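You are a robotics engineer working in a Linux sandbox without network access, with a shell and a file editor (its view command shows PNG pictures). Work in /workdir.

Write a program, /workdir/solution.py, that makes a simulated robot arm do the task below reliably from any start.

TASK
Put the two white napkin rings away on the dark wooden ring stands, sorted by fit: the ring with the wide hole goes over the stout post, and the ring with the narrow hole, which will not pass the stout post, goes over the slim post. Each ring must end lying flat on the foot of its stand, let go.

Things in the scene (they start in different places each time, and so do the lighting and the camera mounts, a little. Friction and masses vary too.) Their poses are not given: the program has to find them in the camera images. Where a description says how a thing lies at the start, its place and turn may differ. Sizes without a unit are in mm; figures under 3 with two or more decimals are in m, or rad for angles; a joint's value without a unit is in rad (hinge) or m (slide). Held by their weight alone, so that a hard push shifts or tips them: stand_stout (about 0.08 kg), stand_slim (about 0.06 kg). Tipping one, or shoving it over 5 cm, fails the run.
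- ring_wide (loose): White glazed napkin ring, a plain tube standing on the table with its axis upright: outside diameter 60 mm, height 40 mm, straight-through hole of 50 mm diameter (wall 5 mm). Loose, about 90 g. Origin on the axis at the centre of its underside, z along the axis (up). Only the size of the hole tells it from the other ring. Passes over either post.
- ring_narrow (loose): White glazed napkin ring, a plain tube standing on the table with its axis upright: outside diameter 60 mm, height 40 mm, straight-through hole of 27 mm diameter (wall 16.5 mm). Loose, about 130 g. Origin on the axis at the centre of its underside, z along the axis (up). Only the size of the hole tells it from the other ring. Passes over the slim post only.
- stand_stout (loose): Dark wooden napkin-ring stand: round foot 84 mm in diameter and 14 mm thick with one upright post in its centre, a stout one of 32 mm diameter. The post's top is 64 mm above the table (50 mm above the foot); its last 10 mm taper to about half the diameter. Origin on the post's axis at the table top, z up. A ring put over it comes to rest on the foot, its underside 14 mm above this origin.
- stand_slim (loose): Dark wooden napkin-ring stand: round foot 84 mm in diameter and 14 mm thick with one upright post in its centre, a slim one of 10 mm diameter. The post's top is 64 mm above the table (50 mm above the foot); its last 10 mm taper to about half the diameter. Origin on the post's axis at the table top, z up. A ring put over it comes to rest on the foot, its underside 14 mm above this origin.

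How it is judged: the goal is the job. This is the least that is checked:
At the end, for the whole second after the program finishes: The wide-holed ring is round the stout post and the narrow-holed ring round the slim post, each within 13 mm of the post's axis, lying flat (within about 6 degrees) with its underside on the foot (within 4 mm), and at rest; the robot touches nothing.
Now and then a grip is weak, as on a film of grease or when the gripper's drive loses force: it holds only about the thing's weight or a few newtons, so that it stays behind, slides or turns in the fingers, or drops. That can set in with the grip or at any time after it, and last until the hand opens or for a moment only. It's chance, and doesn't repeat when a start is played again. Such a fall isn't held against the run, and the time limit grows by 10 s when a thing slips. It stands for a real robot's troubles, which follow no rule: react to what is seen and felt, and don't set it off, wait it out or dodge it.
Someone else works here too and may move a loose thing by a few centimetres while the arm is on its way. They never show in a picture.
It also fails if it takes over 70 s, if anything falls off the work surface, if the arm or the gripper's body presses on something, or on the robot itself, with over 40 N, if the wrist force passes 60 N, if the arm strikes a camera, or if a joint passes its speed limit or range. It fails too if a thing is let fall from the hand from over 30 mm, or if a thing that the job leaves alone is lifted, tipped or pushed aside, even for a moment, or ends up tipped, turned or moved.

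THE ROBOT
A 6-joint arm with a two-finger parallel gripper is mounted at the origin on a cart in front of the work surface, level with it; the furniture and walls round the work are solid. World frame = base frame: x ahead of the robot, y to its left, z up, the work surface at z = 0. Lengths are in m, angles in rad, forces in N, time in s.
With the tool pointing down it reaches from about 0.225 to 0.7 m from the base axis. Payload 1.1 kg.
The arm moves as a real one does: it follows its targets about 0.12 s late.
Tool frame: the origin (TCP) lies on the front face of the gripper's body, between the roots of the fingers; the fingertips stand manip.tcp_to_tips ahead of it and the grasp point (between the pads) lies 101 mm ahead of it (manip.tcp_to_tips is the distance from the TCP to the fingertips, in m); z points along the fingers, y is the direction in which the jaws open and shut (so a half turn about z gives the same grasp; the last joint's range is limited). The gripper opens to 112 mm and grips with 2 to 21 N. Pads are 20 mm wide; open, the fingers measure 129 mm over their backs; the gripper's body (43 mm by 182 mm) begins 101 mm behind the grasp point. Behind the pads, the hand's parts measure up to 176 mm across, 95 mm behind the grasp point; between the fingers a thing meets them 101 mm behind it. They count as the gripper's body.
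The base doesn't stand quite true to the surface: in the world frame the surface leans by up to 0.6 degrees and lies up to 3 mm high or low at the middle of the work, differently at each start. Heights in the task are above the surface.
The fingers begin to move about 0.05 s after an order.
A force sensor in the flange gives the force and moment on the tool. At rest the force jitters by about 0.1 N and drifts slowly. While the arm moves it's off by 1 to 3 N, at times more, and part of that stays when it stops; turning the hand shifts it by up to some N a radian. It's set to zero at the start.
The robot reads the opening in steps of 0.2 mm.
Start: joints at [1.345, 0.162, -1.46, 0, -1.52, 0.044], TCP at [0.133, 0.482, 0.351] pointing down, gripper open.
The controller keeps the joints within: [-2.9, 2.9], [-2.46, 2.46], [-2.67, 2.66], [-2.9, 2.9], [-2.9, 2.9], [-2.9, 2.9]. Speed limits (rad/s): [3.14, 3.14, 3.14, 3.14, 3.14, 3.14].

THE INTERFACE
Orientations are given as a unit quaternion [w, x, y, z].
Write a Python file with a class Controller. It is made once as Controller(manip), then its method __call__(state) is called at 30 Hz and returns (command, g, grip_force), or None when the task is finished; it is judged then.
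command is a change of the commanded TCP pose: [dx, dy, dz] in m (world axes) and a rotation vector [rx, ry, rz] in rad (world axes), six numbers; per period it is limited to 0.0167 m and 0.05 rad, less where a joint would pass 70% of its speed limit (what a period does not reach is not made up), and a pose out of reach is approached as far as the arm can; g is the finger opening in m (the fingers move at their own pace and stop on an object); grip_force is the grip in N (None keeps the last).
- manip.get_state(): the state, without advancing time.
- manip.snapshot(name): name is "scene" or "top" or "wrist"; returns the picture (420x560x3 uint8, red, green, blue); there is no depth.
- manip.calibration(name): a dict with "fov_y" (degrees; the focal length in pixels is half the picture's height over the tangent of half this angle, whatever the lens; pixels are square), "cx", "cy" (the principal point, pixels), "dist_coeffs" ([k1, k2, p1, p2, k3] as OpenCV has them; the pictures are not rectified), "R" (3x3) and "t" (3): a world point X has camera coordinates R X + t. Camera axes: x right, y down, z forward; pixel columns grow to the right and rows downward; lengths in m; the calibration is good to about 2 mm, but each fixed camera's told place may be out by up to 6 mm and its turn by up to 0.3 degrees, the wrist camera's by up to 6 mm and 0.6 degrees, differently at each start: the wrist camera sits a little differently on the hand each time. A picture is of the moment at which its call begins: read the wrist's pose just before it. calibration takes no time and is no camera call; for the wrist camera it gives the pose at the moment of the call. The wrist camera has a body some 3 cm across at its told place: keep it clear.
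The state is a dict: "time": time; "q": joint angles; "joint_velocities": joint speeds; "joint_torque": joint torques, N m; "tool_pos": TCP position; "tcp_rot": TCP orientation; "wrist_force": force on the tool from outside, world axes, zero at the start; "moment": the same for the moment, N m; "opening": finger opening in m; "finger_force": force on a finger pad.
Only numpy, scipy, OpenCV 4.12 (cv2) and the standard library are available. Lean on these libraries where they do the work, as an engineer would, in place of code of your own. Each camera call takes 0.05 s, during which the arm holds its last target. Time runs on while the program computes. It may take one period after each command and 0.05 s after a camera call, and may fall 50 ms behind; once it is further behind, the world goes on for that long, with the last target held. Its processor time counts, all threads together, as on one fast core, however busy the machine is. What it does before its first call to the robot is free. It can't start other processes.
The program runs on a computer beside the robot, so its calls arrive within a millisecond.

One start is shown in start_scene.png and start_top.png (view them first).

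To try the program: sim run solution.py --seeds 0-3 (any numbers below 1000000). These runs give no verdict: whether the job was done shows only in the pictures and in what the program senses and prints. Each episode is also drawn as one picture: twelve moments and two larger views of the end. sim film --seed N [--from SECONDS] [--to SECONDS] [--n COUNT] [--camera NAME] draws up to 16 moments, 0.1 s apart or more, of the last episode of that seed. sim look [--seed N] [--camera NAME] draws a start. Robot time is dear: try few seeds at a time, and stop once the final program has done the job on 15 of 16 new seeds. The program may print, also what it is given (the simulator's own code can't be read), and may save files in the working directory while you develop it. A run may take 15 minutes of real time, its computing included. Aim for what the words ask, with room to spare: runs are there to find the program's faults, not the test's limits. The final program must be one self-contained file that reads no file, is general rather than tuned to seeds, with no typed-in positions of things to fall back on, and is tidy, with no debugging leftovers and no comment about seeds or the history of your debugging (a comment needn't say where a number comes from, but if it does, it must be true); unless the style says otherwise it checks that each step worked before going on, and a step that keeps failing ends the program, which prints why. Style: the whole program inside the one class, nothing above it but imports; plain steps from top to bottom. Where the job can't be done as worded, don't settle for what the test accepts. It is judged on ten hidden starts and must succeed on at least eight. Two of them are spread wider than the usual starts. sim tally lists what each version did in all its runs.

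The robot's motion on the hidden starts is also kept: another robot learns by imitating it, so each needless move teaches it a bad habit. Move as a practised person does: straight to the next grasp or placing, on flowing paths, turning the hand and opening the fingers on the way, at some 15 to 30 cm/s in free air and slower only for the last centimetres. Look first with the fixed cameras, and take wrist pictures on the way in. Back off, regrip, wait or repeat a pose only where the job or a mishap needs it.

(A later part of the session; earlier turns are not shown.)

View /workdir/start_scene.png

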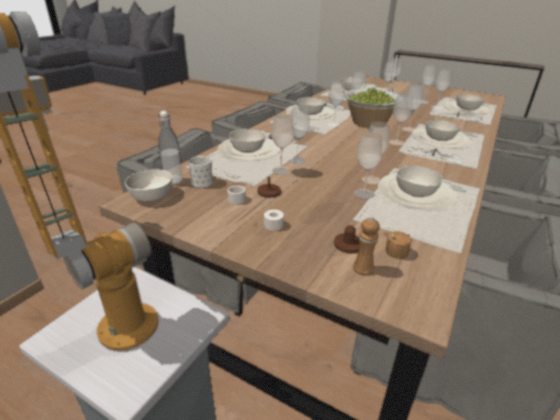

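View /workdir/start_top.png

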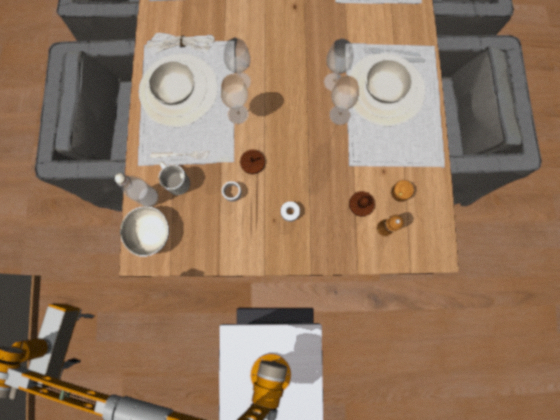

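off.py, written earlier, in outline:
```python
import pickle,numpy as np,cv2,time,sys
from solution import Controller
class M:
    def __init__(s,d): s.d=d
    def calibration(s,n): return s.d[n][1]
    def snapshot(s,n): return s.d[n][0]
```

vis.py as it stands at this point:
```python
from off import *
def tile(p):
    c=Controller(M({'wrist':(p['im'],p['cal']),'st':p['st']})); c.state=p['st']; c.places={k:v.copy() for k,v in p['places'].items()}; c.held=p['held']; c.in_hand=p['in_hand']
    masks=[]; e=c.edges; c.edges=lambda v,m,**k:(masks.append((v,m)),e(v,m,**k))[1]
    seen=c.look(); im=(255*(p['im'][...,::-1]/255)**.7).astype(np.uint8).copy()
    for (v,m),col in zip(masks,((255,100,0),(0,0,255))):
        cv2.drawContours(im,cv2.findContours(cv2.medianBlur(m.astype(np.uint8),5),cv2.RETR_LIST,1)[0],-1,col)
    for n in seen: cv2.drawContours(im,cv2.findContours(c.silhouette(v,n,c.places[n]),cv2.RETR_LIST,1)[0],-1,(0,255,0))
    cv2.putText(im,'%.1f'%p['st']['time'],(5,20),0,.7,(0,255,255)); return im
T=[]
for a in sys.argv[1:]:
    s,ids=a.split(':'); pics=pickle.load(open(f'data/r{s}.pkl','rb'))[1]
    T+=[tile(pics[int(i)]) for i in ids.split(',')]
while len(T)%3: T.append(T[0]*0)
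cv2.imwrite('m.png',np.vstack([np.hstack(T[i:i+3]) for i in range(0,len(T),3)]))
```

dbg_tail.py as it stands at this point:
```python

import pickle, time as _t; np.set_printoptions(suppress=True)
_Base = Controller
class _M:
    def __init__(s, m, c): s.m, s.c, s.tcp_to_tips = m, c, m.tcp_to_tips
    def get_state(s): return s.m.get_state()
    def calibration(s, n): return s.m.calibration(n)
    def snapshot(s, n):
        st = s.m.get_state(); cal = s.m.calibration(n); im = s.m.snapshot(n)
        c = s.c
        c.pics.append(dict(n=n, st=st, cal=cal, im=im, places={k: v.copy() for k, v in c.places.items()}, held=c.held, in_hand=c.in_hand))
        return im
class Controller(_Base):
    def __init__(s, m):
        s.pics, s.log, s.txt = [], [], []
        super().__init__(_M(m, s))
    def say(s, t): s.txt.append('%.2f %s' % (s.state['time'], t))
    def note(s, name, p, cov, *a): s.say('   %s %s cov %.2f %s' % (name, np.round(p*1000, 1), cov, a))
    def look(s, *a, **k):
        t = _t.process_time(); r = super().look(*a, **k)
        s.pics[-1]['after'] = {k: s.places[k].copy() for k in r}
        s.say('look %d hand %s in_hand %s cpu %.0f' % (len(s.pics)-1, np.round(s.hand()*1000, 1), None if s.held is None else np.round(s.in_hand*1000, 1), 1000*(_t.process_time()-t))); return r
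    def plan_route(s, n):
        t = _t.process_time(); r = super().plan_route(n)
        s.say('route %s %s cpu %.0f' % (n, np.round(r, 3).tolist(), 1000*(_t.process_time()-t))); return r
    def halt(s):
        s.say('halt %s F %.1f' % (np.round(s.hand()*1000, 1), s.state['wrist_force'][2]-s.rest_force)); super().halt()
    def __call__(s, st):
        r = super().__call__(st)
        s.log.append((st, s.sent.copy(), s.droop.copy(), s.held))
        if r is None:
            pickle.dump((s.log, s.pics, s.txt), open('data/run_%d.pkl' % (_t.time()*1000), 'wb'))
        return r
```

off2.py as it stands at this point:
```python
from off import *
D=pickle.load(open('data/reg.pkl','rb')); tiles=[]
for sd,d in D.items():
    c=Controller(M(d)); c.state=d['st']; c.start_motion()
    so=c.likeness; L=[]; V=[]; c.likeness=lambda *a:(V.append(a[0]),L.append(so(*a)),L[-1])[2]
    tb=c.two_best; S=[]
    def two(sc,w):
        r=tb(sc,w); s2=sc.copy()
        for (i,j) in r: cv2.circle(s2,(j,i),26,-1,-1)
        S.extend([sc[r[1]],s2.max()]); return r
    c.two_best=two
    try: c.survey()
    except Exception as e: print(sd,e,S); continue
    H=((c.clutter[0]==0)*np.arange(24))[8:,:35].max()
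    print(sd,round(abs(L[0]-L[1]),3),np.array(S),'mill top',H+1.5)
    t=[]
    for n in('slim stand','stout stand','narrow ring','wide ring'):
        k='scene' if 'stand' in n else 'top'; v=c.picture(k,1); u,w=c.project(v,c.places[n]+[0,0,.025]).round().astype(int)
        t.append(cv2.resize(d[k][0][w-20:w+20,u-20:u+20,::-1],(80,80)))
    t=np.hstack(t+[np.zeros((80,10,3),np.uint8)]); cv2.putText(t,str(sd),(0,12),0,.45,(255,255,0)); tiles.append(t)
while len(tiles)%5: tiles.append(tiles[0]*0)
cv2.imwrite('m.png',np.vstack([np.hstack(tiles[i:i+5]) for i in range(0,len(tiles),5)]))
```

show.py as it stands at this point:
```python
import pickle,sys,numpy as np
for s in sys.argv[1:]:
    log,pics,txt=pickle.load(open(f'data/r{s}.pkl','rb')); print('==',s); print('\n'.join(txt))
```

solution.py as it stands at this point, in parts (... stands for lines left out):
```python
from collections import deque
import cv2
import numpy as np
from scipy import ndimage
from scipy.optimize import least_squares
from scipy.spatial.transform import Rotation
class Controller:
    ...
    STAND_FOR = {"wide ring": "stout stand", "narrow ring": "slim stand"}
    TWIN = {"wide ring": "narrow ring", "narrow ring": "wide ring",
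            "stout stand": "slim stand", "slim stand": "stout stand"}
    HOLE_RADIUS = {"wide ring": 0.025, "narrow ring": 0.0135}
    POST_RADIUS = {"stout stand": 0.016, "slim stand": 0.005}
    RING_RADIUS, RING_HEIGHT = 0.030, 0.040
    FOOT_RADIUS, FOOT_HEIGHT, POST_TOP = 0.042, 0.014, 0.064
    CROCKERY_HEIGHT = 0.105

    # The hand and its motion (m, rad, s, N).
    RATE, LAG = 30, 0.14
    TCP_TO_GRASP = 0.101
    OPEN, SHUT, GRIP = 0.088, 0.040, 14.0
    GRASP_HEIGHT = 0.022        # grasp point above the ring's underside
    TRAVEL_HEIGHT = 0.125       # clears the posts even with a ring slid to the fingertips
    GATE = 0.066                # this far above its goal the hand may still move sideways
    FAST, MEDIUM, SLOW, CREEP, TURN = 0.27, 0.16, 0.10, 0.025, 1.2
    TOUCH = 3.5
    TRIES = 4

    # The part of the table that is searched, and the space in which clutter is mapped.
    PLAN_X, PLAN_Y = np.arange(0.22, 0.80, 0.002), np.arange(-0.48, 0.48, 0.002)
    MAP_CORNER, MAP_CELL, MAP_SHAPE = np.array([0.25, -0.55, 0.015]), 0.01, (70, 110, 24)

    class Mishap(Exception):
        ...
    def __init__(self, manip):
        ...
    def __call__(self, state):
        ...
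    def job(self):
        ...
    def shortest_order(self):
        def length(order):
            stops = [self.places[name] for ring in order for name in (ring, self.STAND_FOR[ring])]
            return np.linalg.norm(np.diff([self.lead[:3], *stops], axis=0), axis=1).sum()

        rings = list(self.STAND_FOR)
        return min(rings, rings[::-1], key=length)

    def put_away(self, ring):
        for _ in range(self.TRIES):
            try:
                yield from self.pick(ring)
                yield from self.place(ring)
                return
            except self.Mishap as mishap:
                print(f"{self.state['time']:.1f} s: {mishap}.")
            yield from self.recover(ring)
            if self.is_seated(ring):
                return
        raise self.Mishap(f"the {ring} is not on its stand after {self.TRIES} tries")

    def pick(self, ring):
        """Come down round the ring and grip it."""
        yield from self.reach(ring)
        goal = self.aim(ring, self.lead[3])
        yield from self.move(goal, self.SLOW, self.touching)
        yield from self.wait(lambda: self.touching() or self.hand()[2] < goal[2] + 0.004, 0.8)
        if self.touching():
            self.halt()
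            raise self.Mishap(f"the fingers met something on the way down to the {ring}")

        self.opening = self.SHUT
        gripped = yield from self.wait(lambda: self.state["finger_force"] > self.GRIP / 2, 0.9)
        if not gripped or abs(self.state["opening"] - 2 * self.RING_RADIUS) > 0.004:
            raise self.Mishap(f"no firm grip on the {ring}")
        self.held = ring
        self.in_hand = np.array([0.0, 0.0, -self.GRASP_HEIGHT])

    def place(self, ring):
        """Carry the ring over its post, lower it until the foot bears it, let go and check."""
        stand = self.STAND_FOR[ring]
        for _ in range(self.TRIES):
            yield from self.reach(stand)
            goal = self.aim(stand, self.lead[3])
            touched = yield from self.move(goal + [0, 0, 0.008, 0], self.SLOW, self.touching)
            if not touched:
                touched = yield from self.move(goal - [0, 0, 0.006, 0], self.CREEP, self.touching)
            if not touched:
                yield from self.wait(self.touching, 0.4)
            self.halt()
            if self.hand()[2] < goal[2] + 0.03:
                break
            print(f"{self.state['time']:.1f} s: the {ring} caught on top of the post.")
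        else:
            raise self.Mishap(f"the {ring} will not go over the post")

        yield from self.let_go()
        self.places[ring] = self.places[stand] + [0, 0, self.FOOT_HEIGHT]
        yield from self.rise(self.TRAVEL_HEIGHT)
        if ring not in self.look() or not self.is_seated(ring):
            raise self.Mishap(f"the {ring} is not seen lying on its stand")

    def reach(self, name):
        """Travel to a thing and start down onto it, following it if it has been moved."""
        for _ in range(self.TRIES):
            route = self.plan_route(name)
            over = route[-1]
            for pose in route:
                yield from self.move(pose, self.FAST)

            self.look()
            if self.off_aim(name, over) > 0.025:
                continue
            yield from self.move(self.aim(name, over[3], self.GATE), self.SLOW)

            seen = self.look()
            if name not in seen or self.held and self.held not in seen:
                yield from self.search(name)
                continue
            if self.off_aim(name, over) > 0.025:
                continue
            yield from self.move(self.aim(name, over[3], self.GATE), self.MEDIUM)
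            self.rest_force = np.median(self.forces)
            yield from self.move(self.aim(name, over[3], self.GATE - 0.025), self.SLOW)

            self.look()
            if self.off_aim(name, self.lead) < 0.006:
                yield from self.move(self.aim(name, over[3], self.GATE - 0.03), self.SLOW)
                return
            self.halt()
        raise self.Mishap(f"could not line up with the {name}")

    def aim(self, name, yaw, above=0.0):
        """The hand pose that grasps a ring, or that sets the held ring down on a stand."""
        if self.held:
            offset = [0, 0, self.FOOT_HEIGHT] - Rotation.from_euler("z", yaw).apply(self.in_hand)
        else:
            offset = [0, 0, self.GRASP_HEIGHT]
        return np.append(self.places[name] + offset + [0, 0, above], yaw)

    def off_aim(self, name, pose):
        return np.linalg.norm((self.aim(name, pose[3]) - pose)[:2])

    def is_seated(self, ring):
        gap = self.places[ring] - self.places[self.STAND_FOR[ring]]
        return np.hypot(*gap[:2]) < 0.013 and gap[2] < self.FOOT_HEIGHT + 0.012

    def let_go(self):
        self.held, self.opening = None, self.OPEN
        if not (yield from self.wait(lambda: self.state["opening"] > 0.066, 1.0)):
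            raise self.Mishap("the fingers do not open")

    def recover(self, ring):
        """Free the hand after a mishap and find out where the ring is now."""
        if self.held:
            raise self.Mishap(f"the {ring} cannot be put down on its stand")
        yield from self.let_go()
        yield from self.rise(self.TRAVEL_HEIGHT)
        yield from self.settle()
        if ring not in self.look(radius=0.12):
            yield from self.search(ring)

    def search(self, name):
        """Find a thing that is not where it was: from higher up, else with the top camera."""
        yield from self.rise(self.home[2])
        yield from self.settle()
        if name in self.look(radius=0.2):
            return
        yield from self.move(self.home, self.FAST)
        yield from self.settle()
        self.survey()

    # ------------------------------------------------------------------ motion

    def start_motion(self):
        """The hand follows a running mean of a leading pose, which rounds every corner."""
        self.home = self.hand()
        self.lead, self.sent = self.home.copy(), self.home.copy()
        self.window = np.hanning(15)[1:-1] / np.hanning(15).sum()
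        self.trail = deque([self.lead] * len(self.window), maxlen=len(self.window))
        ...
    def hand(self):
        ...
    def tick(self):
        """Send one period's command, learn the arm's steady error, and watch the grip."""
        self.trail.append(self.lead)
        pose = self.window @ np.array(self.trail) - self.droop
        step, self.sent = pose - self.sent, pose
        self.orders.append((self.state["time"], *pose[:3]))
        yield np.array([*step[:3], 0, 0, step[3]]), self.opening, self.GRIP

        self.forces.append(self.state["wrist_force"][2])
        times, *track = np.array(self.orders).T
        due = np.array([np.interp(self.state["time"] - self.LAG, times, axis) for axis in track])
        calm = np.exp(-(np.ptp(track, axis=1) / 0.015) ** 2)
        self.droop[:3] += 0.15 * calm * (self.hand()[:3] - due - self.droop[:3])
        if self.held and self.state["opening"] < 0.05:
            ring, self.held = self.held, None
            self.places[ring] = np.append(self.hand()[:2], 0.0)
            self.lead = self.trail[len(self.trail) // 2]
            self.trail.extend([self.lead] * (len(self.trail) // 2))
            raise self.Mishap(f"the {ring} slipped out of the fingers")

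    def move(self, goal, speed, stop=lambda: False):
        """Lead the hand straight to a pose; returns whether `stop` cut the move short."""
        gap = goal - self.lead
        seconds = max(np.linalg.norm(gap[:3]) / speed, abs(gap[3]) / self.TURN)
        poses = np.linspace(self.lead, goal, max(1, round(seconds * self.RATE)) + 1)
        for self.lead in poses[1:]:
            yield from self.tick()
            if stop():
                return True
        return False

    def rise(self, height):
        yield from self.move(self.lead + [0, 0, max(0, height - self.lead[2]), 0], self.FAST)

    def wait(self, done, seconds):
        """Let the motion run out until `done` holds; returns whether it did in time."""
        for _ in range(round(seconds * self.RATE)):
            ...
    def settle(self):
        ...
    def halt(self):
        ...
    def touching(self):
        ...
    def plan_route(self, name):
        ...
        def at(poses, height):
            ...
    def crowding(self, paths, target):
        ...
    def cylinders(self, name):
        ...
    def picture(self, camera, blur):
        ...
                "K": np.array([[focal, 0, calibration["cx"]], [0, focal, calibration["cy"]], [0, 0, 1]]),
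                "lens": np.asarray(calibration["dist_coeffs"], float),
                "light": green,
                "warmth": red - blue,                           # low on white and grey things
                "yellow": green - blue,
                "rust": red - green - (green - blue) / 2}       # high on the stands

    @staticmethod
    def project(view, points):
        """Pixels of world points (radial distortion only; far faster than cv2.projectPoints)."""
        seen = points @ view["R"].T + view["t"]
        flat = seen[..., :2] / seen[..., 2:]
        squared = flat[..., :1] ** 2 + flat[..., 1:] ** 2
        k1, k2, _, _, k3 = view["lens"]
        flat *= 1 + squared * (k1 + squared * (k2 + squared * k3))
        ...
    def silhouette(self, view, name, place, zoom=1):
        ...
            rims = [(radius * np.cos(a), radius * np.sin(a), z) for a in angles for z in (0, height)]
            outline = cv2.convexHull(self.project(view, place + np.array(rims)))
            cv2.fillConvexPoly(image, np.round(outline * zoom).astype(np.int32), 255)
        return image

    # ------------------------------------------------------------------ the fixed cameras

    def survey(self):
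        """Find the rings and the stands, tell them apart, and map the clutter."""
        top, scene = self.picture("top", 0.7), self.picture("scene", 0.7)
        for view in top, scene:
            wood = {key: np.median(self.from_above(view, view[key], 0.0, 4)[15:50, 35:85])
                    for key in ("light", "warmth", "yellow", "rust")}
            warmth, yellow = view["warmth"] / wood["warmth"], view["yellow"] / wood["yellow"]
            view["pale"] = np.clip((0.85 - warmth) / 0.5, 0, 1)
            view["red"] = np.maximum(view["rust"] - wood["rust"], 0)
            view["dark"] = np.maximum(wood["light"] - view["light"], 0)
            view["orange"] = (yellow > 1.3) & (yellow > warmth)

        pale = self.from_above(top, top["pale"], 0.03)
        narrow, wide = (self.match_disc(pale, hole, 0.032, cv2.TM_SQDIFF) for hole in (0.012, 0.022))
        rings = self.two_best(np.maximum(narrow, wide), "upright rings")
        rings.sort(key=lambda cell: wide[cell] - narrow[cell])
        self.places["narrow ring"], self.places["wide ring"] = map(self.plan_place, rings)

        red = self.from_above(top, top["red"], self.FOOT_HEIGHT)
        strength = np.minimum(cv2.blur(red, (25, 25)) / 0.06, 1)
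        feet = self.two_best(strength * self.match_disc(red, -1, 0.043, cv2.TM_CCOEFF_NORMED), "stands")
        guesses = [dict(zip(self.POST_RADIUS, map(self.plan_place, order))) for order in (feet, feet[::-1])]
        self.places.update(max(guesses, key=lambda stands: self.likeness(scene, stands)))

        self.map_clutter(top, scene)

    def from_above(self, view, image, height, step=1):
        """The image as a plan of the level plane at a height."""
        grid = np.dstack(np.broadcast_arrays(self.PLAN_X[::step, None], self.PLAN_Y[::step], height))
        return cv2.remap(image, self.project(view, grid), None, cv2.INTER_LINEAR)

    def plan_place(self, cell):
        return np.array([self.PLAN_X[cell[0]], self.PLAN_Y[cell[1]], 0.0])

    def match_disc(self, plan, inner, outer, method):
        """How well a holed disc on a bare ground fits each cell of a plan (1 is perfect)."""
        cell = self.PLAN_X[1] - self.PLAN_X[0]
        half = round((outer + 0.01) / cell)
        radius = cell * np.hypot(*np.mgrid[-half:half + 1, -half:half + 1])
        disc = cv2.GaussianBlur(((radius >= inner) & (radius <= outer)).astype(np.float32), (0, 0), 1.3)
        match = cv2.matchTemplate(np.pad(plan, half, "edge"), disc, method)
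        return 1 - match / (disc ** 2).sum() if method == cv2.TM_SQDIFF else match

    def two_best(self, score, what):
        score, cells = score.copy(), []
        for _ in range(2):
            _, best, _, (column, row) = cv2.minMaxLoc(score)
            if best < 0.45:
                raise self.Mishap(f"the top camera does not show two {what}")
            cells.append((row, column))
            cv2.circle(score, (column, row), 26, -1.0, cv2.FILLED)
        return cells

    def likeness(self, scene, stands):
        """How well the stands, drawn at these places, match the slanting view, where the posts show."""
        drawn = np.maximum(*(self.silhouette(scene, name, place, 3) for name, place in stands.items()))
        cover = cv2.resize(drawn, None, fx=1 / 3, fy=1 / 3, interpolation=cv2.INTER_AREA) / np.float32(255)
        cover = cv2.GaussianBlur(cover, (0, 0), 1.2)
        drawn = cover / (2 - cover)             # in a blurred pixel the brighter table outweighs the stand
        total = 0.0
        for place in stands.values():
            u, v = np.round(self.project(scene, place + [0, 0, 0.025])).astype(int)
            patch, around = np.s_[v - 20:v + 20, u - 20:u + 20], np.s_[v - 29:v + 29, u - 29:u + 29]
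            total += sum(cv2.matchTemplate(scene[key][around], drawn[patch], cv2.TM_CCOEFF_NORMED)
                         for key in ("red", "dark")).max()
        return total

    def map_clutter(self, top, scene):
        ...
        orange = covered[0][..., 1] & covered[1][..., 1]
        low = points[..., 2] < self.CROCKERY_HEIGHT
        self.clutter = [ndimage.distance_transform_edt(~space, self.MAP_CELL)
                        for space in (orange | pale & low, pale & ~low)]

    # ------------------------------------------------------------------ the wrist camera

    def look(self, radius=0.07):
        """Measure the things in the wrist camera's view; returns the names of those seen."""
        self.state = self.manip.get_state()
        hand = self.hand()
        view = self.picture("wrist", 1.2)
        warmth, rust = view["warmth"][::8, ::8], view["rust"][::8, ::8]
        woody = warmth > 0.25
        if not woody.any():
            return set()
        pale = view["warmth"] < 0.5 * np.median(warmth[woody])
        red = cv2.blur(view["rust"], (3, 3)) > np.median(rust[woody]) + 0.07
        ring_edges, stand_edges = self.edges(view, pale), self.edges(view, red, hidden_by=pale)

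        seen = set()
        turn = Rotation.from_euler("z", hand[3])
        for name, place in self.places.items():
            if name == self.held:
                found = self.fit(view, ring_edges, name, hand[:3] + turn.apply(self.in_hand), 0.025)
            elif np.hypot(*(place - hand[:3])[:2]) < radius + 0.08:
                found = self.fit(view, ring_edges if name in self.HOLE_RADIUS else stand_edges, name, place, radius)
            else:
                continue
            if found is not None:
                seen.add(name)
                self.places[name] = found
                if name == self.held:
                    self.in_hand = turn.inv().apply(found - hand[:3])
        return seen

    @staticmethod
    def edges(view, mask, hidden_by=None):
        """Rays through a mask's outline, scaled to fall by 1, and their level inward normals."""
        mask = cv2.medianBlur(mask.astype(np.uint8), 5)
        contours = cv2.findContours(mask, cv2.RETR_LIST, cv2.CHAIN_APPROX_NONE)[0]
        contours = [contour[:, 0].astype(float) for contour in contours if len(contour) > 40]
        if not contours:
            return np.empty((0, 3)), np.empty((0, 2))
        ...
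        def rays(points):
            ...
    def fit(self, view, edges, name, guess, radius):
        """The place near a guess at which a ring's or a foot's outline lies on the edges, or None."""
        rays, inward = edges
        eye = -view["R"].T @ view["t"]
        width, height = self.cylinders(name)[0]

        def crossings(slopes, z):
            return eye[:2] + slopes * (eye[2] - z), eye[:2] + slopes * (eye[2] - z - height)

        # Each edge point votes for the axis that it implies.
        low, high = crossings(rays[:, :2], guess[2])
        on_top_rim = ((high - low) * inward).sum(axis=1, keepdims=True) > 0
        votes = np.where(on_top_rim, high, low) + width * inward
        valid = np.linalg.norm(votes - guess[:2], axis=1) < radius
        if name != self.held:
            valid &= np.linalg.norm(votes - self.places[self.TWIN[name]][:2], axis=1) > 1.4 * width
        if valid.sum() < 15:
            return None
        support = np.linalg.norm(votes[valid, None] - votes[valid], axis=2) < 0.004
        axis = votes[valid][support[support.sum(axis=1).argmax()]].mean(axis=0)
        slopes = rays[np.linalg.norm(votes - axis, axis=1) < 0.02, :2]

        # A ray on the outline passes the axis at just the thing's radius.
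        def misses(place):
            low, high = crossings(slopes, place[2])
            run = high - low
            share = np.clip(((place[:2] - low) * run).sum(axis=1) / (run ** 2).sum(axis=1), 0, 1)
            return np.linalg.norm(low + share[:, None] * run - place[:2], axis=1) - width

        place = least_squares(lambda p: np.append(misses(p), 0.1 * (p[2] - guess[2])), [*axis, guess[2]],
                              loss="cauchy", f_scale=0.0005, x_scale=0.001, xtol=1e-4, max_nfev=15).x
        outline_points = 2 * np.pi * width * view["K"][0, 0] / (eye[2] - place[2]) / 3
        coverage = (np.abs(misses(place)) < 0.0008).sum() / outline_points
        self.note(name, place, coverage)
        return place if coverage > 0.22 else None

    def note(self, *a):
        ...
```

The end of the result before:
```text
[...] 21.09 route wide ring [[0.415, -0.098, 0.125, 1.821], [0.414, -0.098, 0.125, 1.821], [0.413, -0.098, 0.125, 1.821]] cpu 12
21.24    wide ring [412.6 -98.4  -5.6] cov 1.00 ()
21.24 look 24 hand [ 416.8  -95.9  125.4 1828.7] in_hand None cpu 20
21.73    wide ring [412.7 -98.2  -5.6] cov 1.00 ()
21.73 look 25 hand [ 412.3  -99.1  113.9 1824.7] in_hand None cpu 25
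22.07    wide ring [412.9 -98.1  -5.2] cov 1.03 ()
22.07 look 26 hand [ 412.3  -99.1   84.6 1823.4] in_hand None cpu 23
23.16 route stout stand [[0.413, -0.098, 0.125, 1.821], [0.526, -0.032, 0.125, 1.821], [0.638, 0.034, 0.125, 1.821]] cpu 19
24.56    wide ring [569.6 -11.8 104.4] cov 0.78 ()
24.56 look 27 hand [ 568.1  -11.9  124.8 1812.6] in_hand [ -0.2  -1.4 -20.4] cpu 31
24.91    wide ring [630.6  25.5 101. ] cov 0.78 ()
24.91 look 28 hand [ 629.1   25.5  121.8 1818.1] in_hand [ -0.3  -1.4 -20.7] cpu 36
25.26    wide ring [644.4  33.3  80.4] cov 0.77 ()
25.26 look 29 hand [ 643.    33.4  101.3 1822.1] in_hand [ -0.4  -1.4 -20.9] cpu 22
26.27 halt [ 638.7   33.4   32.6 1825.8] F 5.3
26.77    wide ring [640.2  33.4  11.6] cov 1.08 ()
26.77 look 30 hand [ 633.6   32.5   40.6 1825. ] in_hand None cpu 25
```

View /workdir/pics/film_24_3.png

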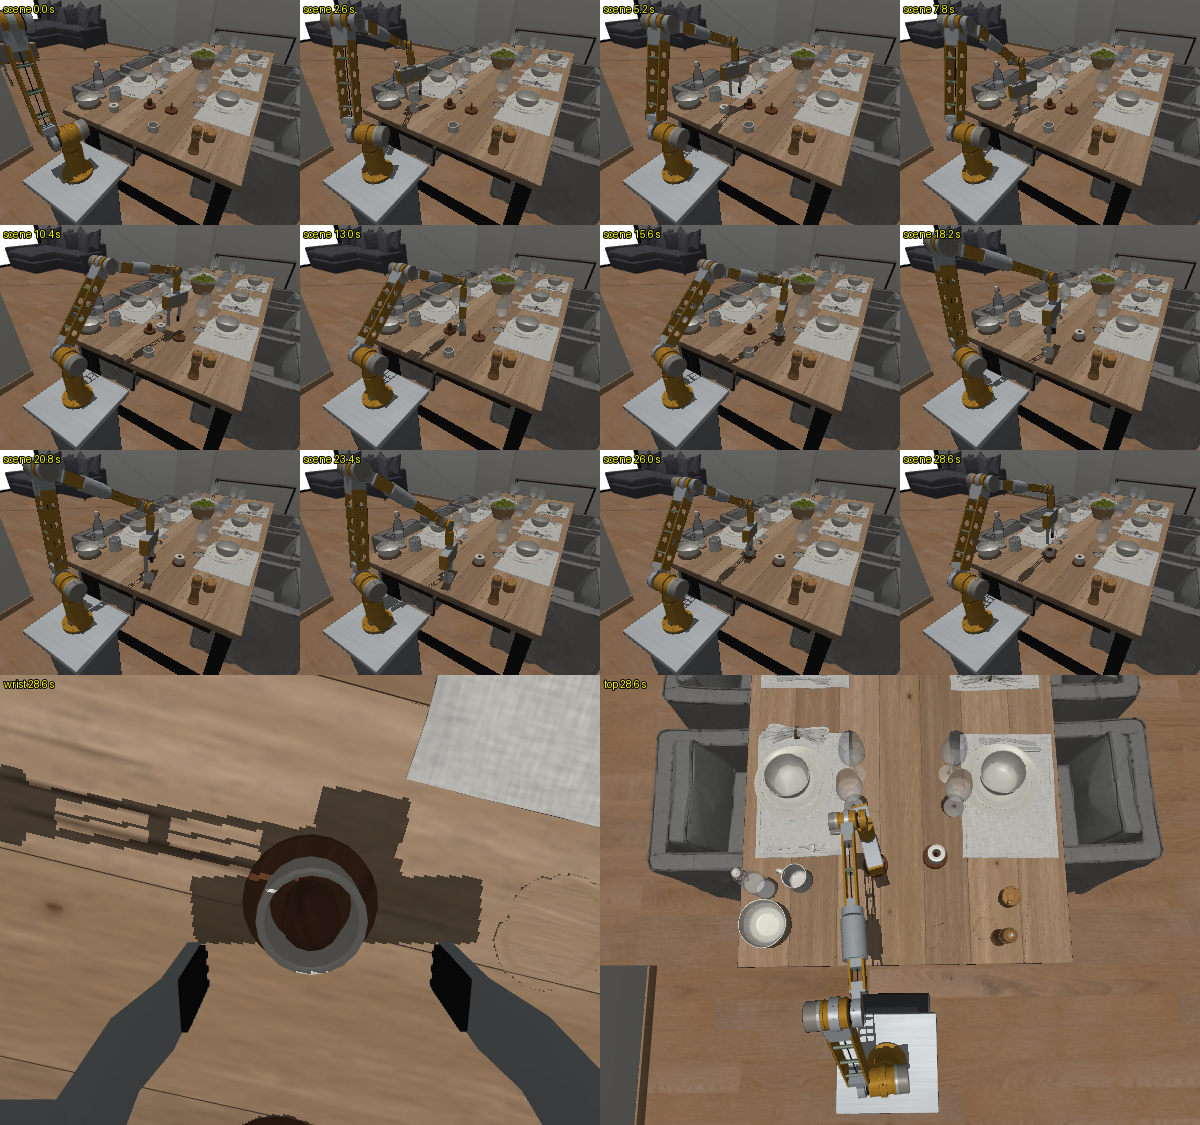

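```bash
cd /workdir; python3 - <<'E'
s=open('solution.py').read()
def rep(a,b):
    global s
    assert s.count(a)==1,(s.count(a),a)
    s=s.replace(a,b)
def between(a,b,new):
    global s
    i=s.index(a); j=s.index(b,i); s=s[:i]+new+s[j:]
rep("GRASP_HEIGHT = 0.022 ","GRASP_HEIGHT = 0.025 ")
between('    def put_away(','    def aim(','''    def put_away(self, ring):
        for _ in range(self.TRIES):
            try:
                yield from self.pick(ring)
                yield from self.place(ring)
                return
            except self.Mishap as mishap:
                if self.held:
                    raise
                print(f"{self.state['time']:.1f} s: {mishap}.")
            yield from self.recover(ring)
            if self.is_seated(ring):
                return
        raise self.Mishap(f"the {ring} is not on its stand after {self.TRIES} tries")

    def pick(self, ring):
        """Come down round the ring and grip it."""
        yield from self.reach(ring)
        goal = self.aim(ring, self.lead[3])
        yield from self.move(goal, self.SLOW, self.touching)
        yield from self.wait(lambda: self.touching() or self.hand()[2] < goal[2] + 0.004, 0.8)
        if self.touching():
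            self.halt()
            raise self.Mishap(f"the fingers met something on the way down to the {ring}")

        self.opening = self.SHUT
        firm = yield from self.wait(lambda: self.state["finger_force"] > self.GRIP / 2, 0.7)
        if not firm or abs(self.state["opening"] - 2 * self.RING_RADIUS) > 0.004:
            raise self.Mishap(f"no firm grip on the {ring}")
        self.held = ring
        self.in_hand = np.array([0.0, 0.0, -self.GRASP_HEIGHT])

    def place(self, ring):
        """Carry the ring over its post, lower it until the foot bears it, let go and check."""
        stand = self.STAND_FOR[ring]
        for _ in range(self.TRIES):
            yield from self.reach(stand)
            if (yield from self.lower_onto(stand)):
                break
            print(f"{self.state['time']:.1f} s: the {ring} was stopped above the foot.")
        else:
            raise self.Mishap(f"the {ring} will not go over the post")

        yield from self.let_go()
        self.places[ring] = self.places[stand] + [0, 0, self.FOOT_HEIGHT]
        yield from self.rise(self.TRAVEL_HEIGHT)
        if ring not in self.look() or not self.is_seated(ring):
            raise self.Mishap(f"the {ring} is not seen lying on its stand")

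    def lower_onto(self, stand):
        """Lower the held ring until it touches; returns whether it is down on the foot."""
        goal = self.aim(stand, self.lead[3])
        touched = yield from self.move(goal + [0, 0, 0.009, 0], self.SLOW, self.touching)
        if not touched:
            touched = yield from self.move(goal - [0, 0, 0.005, 0], self.CREEP, self.touching)
        if not touched:
            yield from self.wait(self.touching, 0.4)
        self.halt()
        if self.hand()[2] - goal[2] > 0.015:        # early: the ring may have slid down in the fingers
            self.look()
            goal = self.aim(stand, self.lead[3])
        return self.hand()[2] - goal[2] < 0.018

    def reach(self, name):
        """Travel to a thing and start down onto it, following it if it has been moved."""
        for _ in range(self.TRIES + 2):
            route = self.plan_route(name)
            over, yaw = route[-1], route[-1][3]
            for pose in route:
                yield from self.move(pose, self.FAST)

            # First picture, from the last of the way across.
            self.look()
            if self.off_aim(name, over) > self.REPLAN:
                continue
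            yield from self.move(self.aim(name, yaw, self.GATE), self.MEDIUM, at_least=0.3)

            # Second picture, from nearly above: the hand goes no lower unless it shows the thing.
            if name not in self.look():
                yield from self.find(name)
            if self.off_aim(name, over) > self.REPLAN or self.lead[2] > over[2] + 0.03:
                continue
            yield from self.move(self.aim(name, yaw, self.GATE), self.MEDIUM)
            self.rest_force = np.median(self.forces)
            yield from self.move(self.aim(name, yaw, self.GATE - 0.025), self.SLOW)

            # Last picture, while the hand can still stop short.
            if name in self.look() and self.off_aim(name, self.lead) < 0.007:
                yield from self.move(self.aim(name, yaw, self.GATE - 0.03), self.SLOW)
                return
            self.halt()
        raise self.Mishap(f"could not line up with the {name}")

''')
rep("    TOUCH = 3.5\n","    REPLAN = 0.02               # a thing found this far from where it was gets a new route\n    TOUCH = 3.5                 # upward force that means contact\n")
between('    def recover(','    # ------------------------------------------------------------------ motion','''    def recover(self, ring):
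        """Free the hand after a mishap and find out where the ring is now."""
        yield from self.let_go()
        yield from self.rise(self.TRAVEL_HEIGHT)
        yield from self.find(ring)

    def find(self, name):
        """Look for a missing thing: from here, from higher up, then with the top camera."""
        for height in self.lead[2], self.home[2]:
            yield from self.rise(height)
            yield from self.settle()
            if name in self.look(missing=name):
                return
        if self.held:
            raise self.Mishap(f"the {name} is not to be seen")
        yield from self.move(self.home, self.FAST)
        yield from self.settle()
        score = self.ring_scores(self.fixed_picture("top"))[name]
        twin = self.places[self.TWIN[name]]
        score[np.hypot(self.PLAN_X[:, None] - twin[0], self.PLAN_Y - twin[1]) < 0.05] = 0
        self.places[name] = self.plan_place(self.best_cells(score, 1, f"the {name} upright")[0])

''')
between('''        if self.held and self.state["opening"] < 0.05:''','    def rise(','''        if self.held and self.state["opening"] < 0.05:
            self.lose_ring()

    def lose_ring(self):
        """The ring has left the hand: brake, and expect it on the table below."""
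        ring, self.held = self.held, None
        self.places[ring] = np.append(self.hand()[:2], 0.0)
        self.lead = self.trail[len(self.trail) // 2]
        self.trail.extend([self.lead] * (len(self.trail) // 2))
        raise self.Mishap(f"the {ring} slipped out of the fingers")

    def move(self, goal, speed, stop=lambda: False, at_least=0.0):
        """Lead the hand straight to a pose; returns whether `stop` cut the move short."""
        gap = goal - self.lead
        seconds = max(np.linalg.norm(gap[:3]) / speed, abs(gap[3]) / self.TURN, at_least)
        for pose in np.linspace(self.lead, goal, round(seconds * self.RATE) + 1)[1:]:
            self.lead = pose
            yield from self.tick()
            if stop():
                return True
        self.lead = goal
        return False

''')
between('    def survey(','    def from_above','''    def survey(self):
        """Find the rings and the stands, tell them apart, and map the clutter."""
        top, scene = self.fixed_picture("top"), self.fixed_picture("scene")

        scores = self.ring_scores(top)
        wide, narrow = scores["wide ring"], scores["narrow ring"]
        rings = self.best_cells(np.maximum(narrow, wide), 2, "two upright rings")
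        rings.sort(key=lambda cell: wide[cell] - narrow[cell])
        self.places["narrow ring"], self.places["wide ring"] = map(self.plan_place, rings)

        red = self.from_above(top, top["red"], self.FOOT_HEIGHT)
        strength = np.minimum(cv2.blur(red, (25, 25)) / 0.06, 1)
        roundness = self.match_disc(red, 0, self.FOOT_RADIUS, cv2.TM_CCOEFF_NORMED)
        feet = self.best_cells(strength * roundness, 2, "two stands")
        guesses = [dict(zip(self.POST_RADIUS, map(self.plan_place, order))) for order in (feet, feet[::-1])]
        self.places.update(max(guesses, key=lambda stands: self.likeness(scene, stands)))

        self.map_clutter(top, scene)

    def fixed_picture(self, camera):
        """A fixed camera's picture, with maps of how each pixel differs from the table's wood."""
        view = self.picture(camera, 0.7)
        wood = {key: np.median(self.from_above(view, view[key], 0.0, 4)[15:50, 35:85])
                for key in ("light", "warmth", "yellow", "rust")}
        warmth, yellow = view["warmth"] / wood["warmth"], view["yellow"] / wood["yellow"]
        view["pale"] = np.clip((0.85 - warmth) / 0.5, 0, 1)
        view["red"] = np.maximum(view["rust"] - wood["rust"], 0)
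        view["dark"] = np.maximum(wood["light"] - view["light"], 0)
        view["orange"] = (yellow > 1.3) & (yellow > warmth)
        return view

    def ring_scores(self, top):
        """How well each ring, a little thickened by blur, fits each cell of the table's plan."""
        pale = self.from_above(top, top["pale"], 0.03)
        return {ring: self.match_disc(pale, 0.88 * hole, self.RING_RADIUS + 0.002, cv2.TM_SQDIFF)
                for ring, hole in self.HOLE_RADIUS.items()}

''')
between('    def two_best(','    def likeness','''    def best_cells(self, score, count, what):
        score, cells = score.copy(), []
        for _ in range(count):
            _, best, _, (column, row) = cv2.minMaxLoc(score)
            if best < 0.45:
                raise self.Mishap(f"the top camera does not show {what}")
            cells.append((row, column))
            cv2.circle(score, (column, row), 26, -1.0, cv2.FILLED)
        return cells

''')
rep("def look(self, radius=0.07):","def look(self, missing=None):")
between("        seen = set()\n","    @staticmethod\n    def edges",'''        seen = set()
        turn = Rotation.from_euler("z", hand[3])
        for name, place in self.places.items():
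            radius = 0.25 if name == missing else 0.07
            if name == self.held:
                place, radius = hand[:3] + turn.apply(self.in_hand), 0.025
            if np.hypot(*(place - hand[:3])[:2]) > radius + 0.08:
                continue
            found = self.fit(view, ring_edges if name in self.HOLE_RADIUS else stand_edges, name, place, radius)
            if found is not None:
                seen.add(name)
                self.places[name] = found
        if self.held in seen:
            self.in_hand = turn.inv().apply(self.places[self.held] - hand[:3])
            if self.in_hand[2] < -0.065:            # its top is well below the fingertips
                self.lose_ring()
        return seen

''')
between("        self.note(name","XXXX" if False else "    def note",'''        if coverage < 0.25:
            return None

        # The size of the hole must not be the other ring's.
        if name in self.HOLE_RADIUS and name != self.held:
            on_top = crossings(rays[:, :2], place[2])[1] - place[:2]
            out = np.linalg.norm(on_top, axis=1)
            hole = out[(out < width - 0.002) & ((on_top * inward).sum(axis=1) > 0)]
            if len(hole) > 12:
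                size = np.percentile(hole, 85)
                if name != min(self.HOLE_RADIUS, key=lambda ring: abs(self.HOLE_RADIUS[ring] - size)):
                    return None
        return place
''')
s=s[:s.index("    def note")]
open('solution.py','w').write(s)
s=open('dbg_tail.py').read()
i=s.index("    def note"); j=s.index("    def look")
s=s[:i]+'''    def fit(s, v, e, name, *a):
        p = super().fit(v, e, name, *a); s.say('   %s %s' % (name, None if p is None else np.round(p*1000, 1))); return p
'''+s[j:]
s=s.replace("s.held))\n        if r is None","s.held, s.rest_force))\n        if r is None")
open('dbg_tail.py','w').write(s)
s=open('off2.py').read()
s=s.replace("c.two_best","c.best_cells").replace("two(sc,w)","two(sc,n,w)").replace("tb(sc,w)","tb(sc,n,w)")
open('off2.py','w').write(s)
E
cat > replay.py <<'E'
from off import *
import glob
for f in sorted(glob.glob('data/r[0-9]*.pkl')):
    log,pics,txt=pickle.load(open(f,'rb'))
    for i,p in enumerate(pics):
        if p['n']!='wrist' or 'after' not in p: continue
        c=Controller(M({'wrist':(p['im'],p['cal']),'st':p['st']})); c.state=p['st']; c.start_motion(); c.places={k:v.copy() for k,v in p['places'].items()}; c.held=p['held']; c.in_hand=p['in_hand']
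        try: seen=c.look()
        except c.Mishap as e: print(f,i,e); continue
        d=set(p['after'])^seen
        if d: print(f,i,[(n,n in seen,round(float(np.hypot(*(p['places'][n]-c.hand()[:3])[:2])),3)) for n in d])
E
python3 replay.py; cp m.png /tmp/old.png; python3 off2.py | awk '{print $2}' | sort -n | head -3
cat > margins.py <<'E'
import pickle,sys,numpy as np
from scipy.spatial.transform import Rotation as R
for s in sys.argv[1:]:
    log,pics,txt=pickle.load(open(f'data/r{s}.pkl','rb'))
    G=np.array([l[0]['tool_pos']+.101*R.from_quat(l[0]['tcp_rot'],scalar_first=True).as_matrix()[:,2] for l in log]); F=np.array([l[0]['wrist_force'][2] for l in log])
    h=np.array([l[3] is not None for l in log]); out=[]
    for i in np.nonzero(h[1:]!=h[:-1])[0]:
        j=i
        while G[j,2]<G[i,2]+(.05 if h[i] else .028) and j>0: j-=1
        k=i
        while G[k,2]<G[i,2]+.004 and k>0: k-=1
        if i-j<40 and k>j: out.append('%s z%.0f entry %.1f dF %.1f'%('put' if h[i] else 'pick',G[i,2]*1e3,1e3*np.hypot(*(G[j:i]-G[i])[:,:2].T).max(),F[j-5:k].max()-np.median(F[j-22:j-13])))
    print(s,' | '.join(out))
E
python3 margins.py 0 11 13 14 15 20 23 29 41 47
```

```text
data/r0.pkl 17 [('stout stand', False, 0.176), ('wide ring', False, 0.175)]
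data/r1.pkl 9 the narrow ring slipped out of the fingers
data/r1.pkl 24 [('wide ring', False, 0.001)]
data/r11.pkl 5 [('stout stand', False, 0.089)]
data/r13.pkl 14 [('narrow ring', False, 0.118)]
data/r14.pkl 7 [('wide ring', False, 0.19)]
data/r2.pkl 6 [('narrow ring', False, 0.159), ('wide ring', True, 0.004)]
data/r2.pkl 7 [('narrow ring', False, 0.065), ('wide ring', False, 0.005)]
data/r2.pkl 20 the narrow ring slipped out of the fingers
data/r20.pkl 8 [('wide ring', False, 0.136)]
data/r23.pkl 10 [('narrow ring', False, 0.156), ('slim stand', False, 0.168)]
data/r29.pkl 3 [('slim stand', False, 0.143)]
data/r3.pkl 10 the narrow ring slipped out of the fingers
data/r3.pkl 11 [('narrow ring', False, 0.006), ('stout stand', False, 0.158)]
0.061
0.106
0.107
0 pick z24 entry 0.8 dF 0.7 | put z39 entry 4.7 dF 0.9 | pick z21 entry 1.4 dF 0.4 | put z36 entry 1.7 dF 1.1
11 pick z11 entry 1.3 dF 0.7 | put z28 entry 5.4 dF 0.7 | pick z12 entry 3.3 dF 0.1 | put z26 entry 3.4 dF 1.1
13 pick z23 entry 1.5 dF 0.8 | put z35 entry 5.1 dF 1.3 | pick z21 entry 1.4 dF 0.9 | put z34 entry 2.3 dF 1.6
14 pick z17 entry 1.9 dF 1.1 | put z34 entry 1.4 dF 0.7 | pick z18 entry 1.0 dF 0.0 | put z33 entry 2.5 dF 0.8
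15 pick z19 entry 1.2 dF 0.7 | put z30 entry 1.8 dF 0.7 | pick z16 entry 3.2 dF 0.7 | put z32 entry 1.0 dF 0.3
20 pick z20 entry 1.5 dF 0.4 | put z36 entry 3.8 dF 0.8 | pick z22 entry 0.9 dF 0.8 | put z35 entry 4.3 dF 1.2
23 pick z21 entry 1.0 dF 0.4 | put z38 entry 1.2 dF 0.3 | pick z23 entry 1.6 dF 0.5 | put z37 entry 4.0 dF 0.6
29 pick z16 entry 0.9 dF 0.5 | put z34 entry 3.4 dF 0.9 | pick z22 entry 1.3 dF 0.8 | put z31 entry 2.8 dF 1.0
41 pick z22 entry 0.5 dF 1.1 | put z38 entry 3.0 dF 1.2 | pick z25 entry 0.4 dF 1.1 | put z36 entry 4.7 dF 1.4
47 pick z12 entry 0.5 dF 1.0 | put z25 entry 3.5 dF 1.1 | pick z12 entry 1.3 dF 1.3 | put z25 entry 8.0 dF 0.7
```

```bash
cd /workdir; python3 show.py 47 | tail -18; python3 show.py 11 | sed -n 8,22p; python3 - <<'E'
import pickle,numpy as np
from scipy.spatial.transform import Rotation as R
np.set_printoptions(precision=1,suppress=True)
for s,a,b in ((47,13.2,14.6),(11,6.6,8)):
    log=pickle.load(open(f'data/r{s}.pkl','rb'))[0]
    for l in log[::2]:
        if a<l[0]['time']<b: print(round(l[0]['time'],2),1e3*(l[0]['tool_pos']+.101*R.from_quat(l[0]['tcp_rot'],scalar_first=True).as_matrix()[:,2]),1e3*(l[1]+l[2])[:3],1e3*l[2][:3])
E
python3 vis.py 47:12,13,14 11:5,6,7 1:24 2:7 3:11
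```

View /workdir/m.png

```text
9.98    narrow ring [ 583.3 -318.4   -8.5] cov 1.03 ()
9.98 look 10 hand [ 585.4 -315.2  112.6  511.8] in_hand None cpu 24
10.33    narrow ring [ 583.  -317.6   -8.9] cov 1.03 ()
10.33 look 11 hand [ 584.7 -319.4   84.1  515.3] in_hand None cpu 24
11.42 route slim stand [[0.583, -0.318, 0.125, 0.516], [0.578, -0.175, 0.125, 0.516], [0.684, -0.08, 0.125, 0.516]] cpu 8
12.88    narrow ring [ 619.4 -135.1  105.9] cov 0.79 ()
12.88    slim stand [686.9 -82.1 -18.4] cov 0.67 ()
12.88 look 12 hand [ 619.4 -134.3  125.9  522.1] in_hand [ -0.4  -0.6 -19.9] cpu 52
13.37    narrow ring [682.5 -79.5  92.5] cov 0.79 ()
13.37    slim stand [683.6 -86.  -14.7] cov 0.56 ()
13.37 look 13 hand [682.7 -78.8 112.6 526.6] in_hand [ -0.5  -0.6 -20.1] cpu 22
13.72    narrow ring [685.3 -84.8  66.1] cov 0.79 ()
13.72    slim stand [682.8 -85.8 -12.2] cov 0.48 ()
13.72 look 14 hand [685.4 -84.1  86.2 516.8] in_hand [ -0.5  -0.6 -20.1] cpu 24
14.60 halt [682.8 -82.3  25.  515.3] F 3.7
15.10    narrow ring [683.3 -82.8   8.6] cov 1.07 ()
15.10    slim stand [682.7 -84.8  -8.8] cov 0.53 ()
15.10 look 15 hand [677.1 -83.   38.3 513.9] in_hand None cpu 32
3.19 look 4 hand [ 461.4   64.3   81.1 1301. ] in_hand None cpu 33
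4.28 route stout stand [[0.459, 0.066, 0.125, 1.299], [0.499, -0.129, 0.125, 1.299], [0.538, -0.324, 0.125, 1.299]] cpu 11
6.17    narrow ring [ 527.3 -206.6   -2.7] cov 0.75 ()
6.17    wide ring [ 526.1 -237.   105.7] cov 0.62 ()
6.17    stout stand [ 554.  -344.5  -23.5] cov 0.22 ()
6.17 look 5 hand [ 522.8 -236.6  125.  1312. ] in_hand [  0.5  -3.2 -19.2] cpu 39
6.76    wide ring [ 546.7 -332.4   85. ] cov 0.78 ()
6.76    stout stand [ 551.8 -331.6  -11.5] cov 0.76 ()
6.76 look 6 hand [ 543.5 -331.6  104.8 1300.7] in_hand [  0.2  -3.3 -19.9] cpu 30
7.14    narrow ring [ 525.3 -203.7   -8.1] cov 0.41 ()
7.14    wide ring [ 553.7 -340.2   63.7] cov 0.78 ()
7.14    stout stand [ 551.1 -330.7   -9.9] cov 0.80 ()
7.14 look 7 hand [ 550.6 -339.5   83.5 1300.7] in_hand [  0.2  -3.2 -19.8] cpu 28
8.03 halt [ 547.4 -332.4   26.8 1298.8] F 4.4
8.53    narrow ring [ 524.7 -203.5   -7.3] cov 0.42 ()
13.27 [677.5 -83.4 120.4] [685.1 -80.6 108.3] [1.8 1.9 0.8]
13.33 [681.5 -78.9 115.6] [685.6 -80.7 101.6] [1.8 2.  0.8]
13.45 [684.6 -79.1 105.4] [685.9 -81.1  95.2] [1.6 2.3 0.8]
13.52 [686.3 -79.8 102.6] [685.9 -81.8  89.5] [1.7 2.5 0.9]
13.58 [687.4 -81.   98.2] [685.3 -82.9  84.8] [2.  2.6 0.9]
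13.65 [686.7 -82.4  92. ] [684.6 -84.   80.3] [2.2 2.4 0.9]
13.72 [685.4 -84.1  86.2] [684.  -84.8  75.4] [2.2 2.1 0.9]
13.83 [683.  -87.2  78.5] [683.6 -85.2  69.8] [1.9 1.5 1. ]
13.9 [681.8 -89.3  75.4] [683.5 -85.2  63.6] [1.5 0.6 1. ]
13.97 [682.  -90.   70.6] [683.2 -85.1  57.3] [ 1.1 -0.4  1. ]
14.03 [682.9 -88.8  64.4] [683.  -85.1  50.7] [ 1.  -1.1  1. ]
14.1 [683.4 -87.7  57.9] [682.9 -85.1  44. ] [ 1.1 -1.6  1. ]
14.17 [683.6 -86.4  51.2] [682.9 -85.1  37.7] [ 1.2 -1.8  1. ]
14.23 [683.5 -85.1  44.5] [682.9 -85.1  32.7] [ 1.3 -1.8  1. ]
14.3 [683.1 -84.   38.1] [682.9 -85.1  29.1] [ 1.4 -1.6  1. ]
14.37 [682.6 -83.1  32.8] [682.9 -85.1  26.7] [ 1.3 -1.2  1. ]
14.43 [682.2 -82.5  28.9] [682.9 -85.1  25. ] [ 1.2 -0.6  1. ]
14.5 [681.9 -82.3  26.3] [682.9 -85.1  23.3] [ 0.9 -0.   0.9]
14.57 [682.  -82.2  25.1] [682.9 -85.1  21.7] [0.8 0.5 0.9]
6.66 [ 540.7 -326.6  113.7] [ 544.4 -334.   100.4] [-1.3 -0.2  1.2]
6.72 [ 542.5 -330.2  107.8] [ 546.  -336.6   94.2] [-1.3 -0.1  1.2]
6.84 [ 545.4 -334.6   97.5] [ 547.5 -338.8   88.3] [-1.3 -0.   1.2]
6.91 [ 545.9 -335.8   93.9] [ 548.7 -339.9   84.1] [-1.5  0.3  1.3]
6.97 [ 547.  -337.3   89.9] [ 549.3 -338.9   82.2] [-1.6  0.5  1.3]
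7.04 [ 548.8 -339.3   85.6] [ 549.3 -336.2   81.7] [-1.5  0.6  1.4]
7.11 [ 550.6 -339.9   83.4] [ 548.9 -333.3   80.4] [-1.2  0.4  1.5]
7.22 [ 551.6 -337.8   81.5] [ 548.6 -331.4   76.7] [-0.7 -0.1  1.6]
7.29 [ 550.8 -335.2   79.4] [ 548.5 -330.8   70.5] [-0.2 -0.7  1.7]
7.36 [ 550.3 -333.1   76.3] [ 548.3 -330.5   63.5] [ 0.1 -0.9  1.7]
7.42 [ 549.9 -331.1   71.1] [ 548.1 -330.3   56.4] [ 0.4 -1.   1.7]
7.49 [ 549.3 -329.1   66.3] [ 548.  -330.1   49.4] [ 0.5 -0.7  1.7]
7.56 [ 548.6 -327.6   60.4] [ 548.  -330.    42.8] [ 0.6 -0.1  1.7]
7.62 [ 547.9 -328.1   53.2] [ 548. -330.   37.] [0.6 0.3 1.7]
7.69 [ 547.6 -329.    46. ] [ 548.  -330.    32.7] [0.5 0.5 1.7]
7.76 [ 547.3 -329.8   39.6] [ 548.  -330.    29.8] [0.3 0.5 1.8]
7.83 [ 547.2 -330.8   34.6] [ 548.  -330.    27.8] [0.2 0.4 1.8]
7.89 [ 547.2 -331.9   31. ] [ 548.  -330.    26.1] [ 0.  -0.   1.9]
7.96 [ 547.2 -332.9   28.6] [ 548.  -330.    24.5] [-0.2 -0.6  2. ]
```

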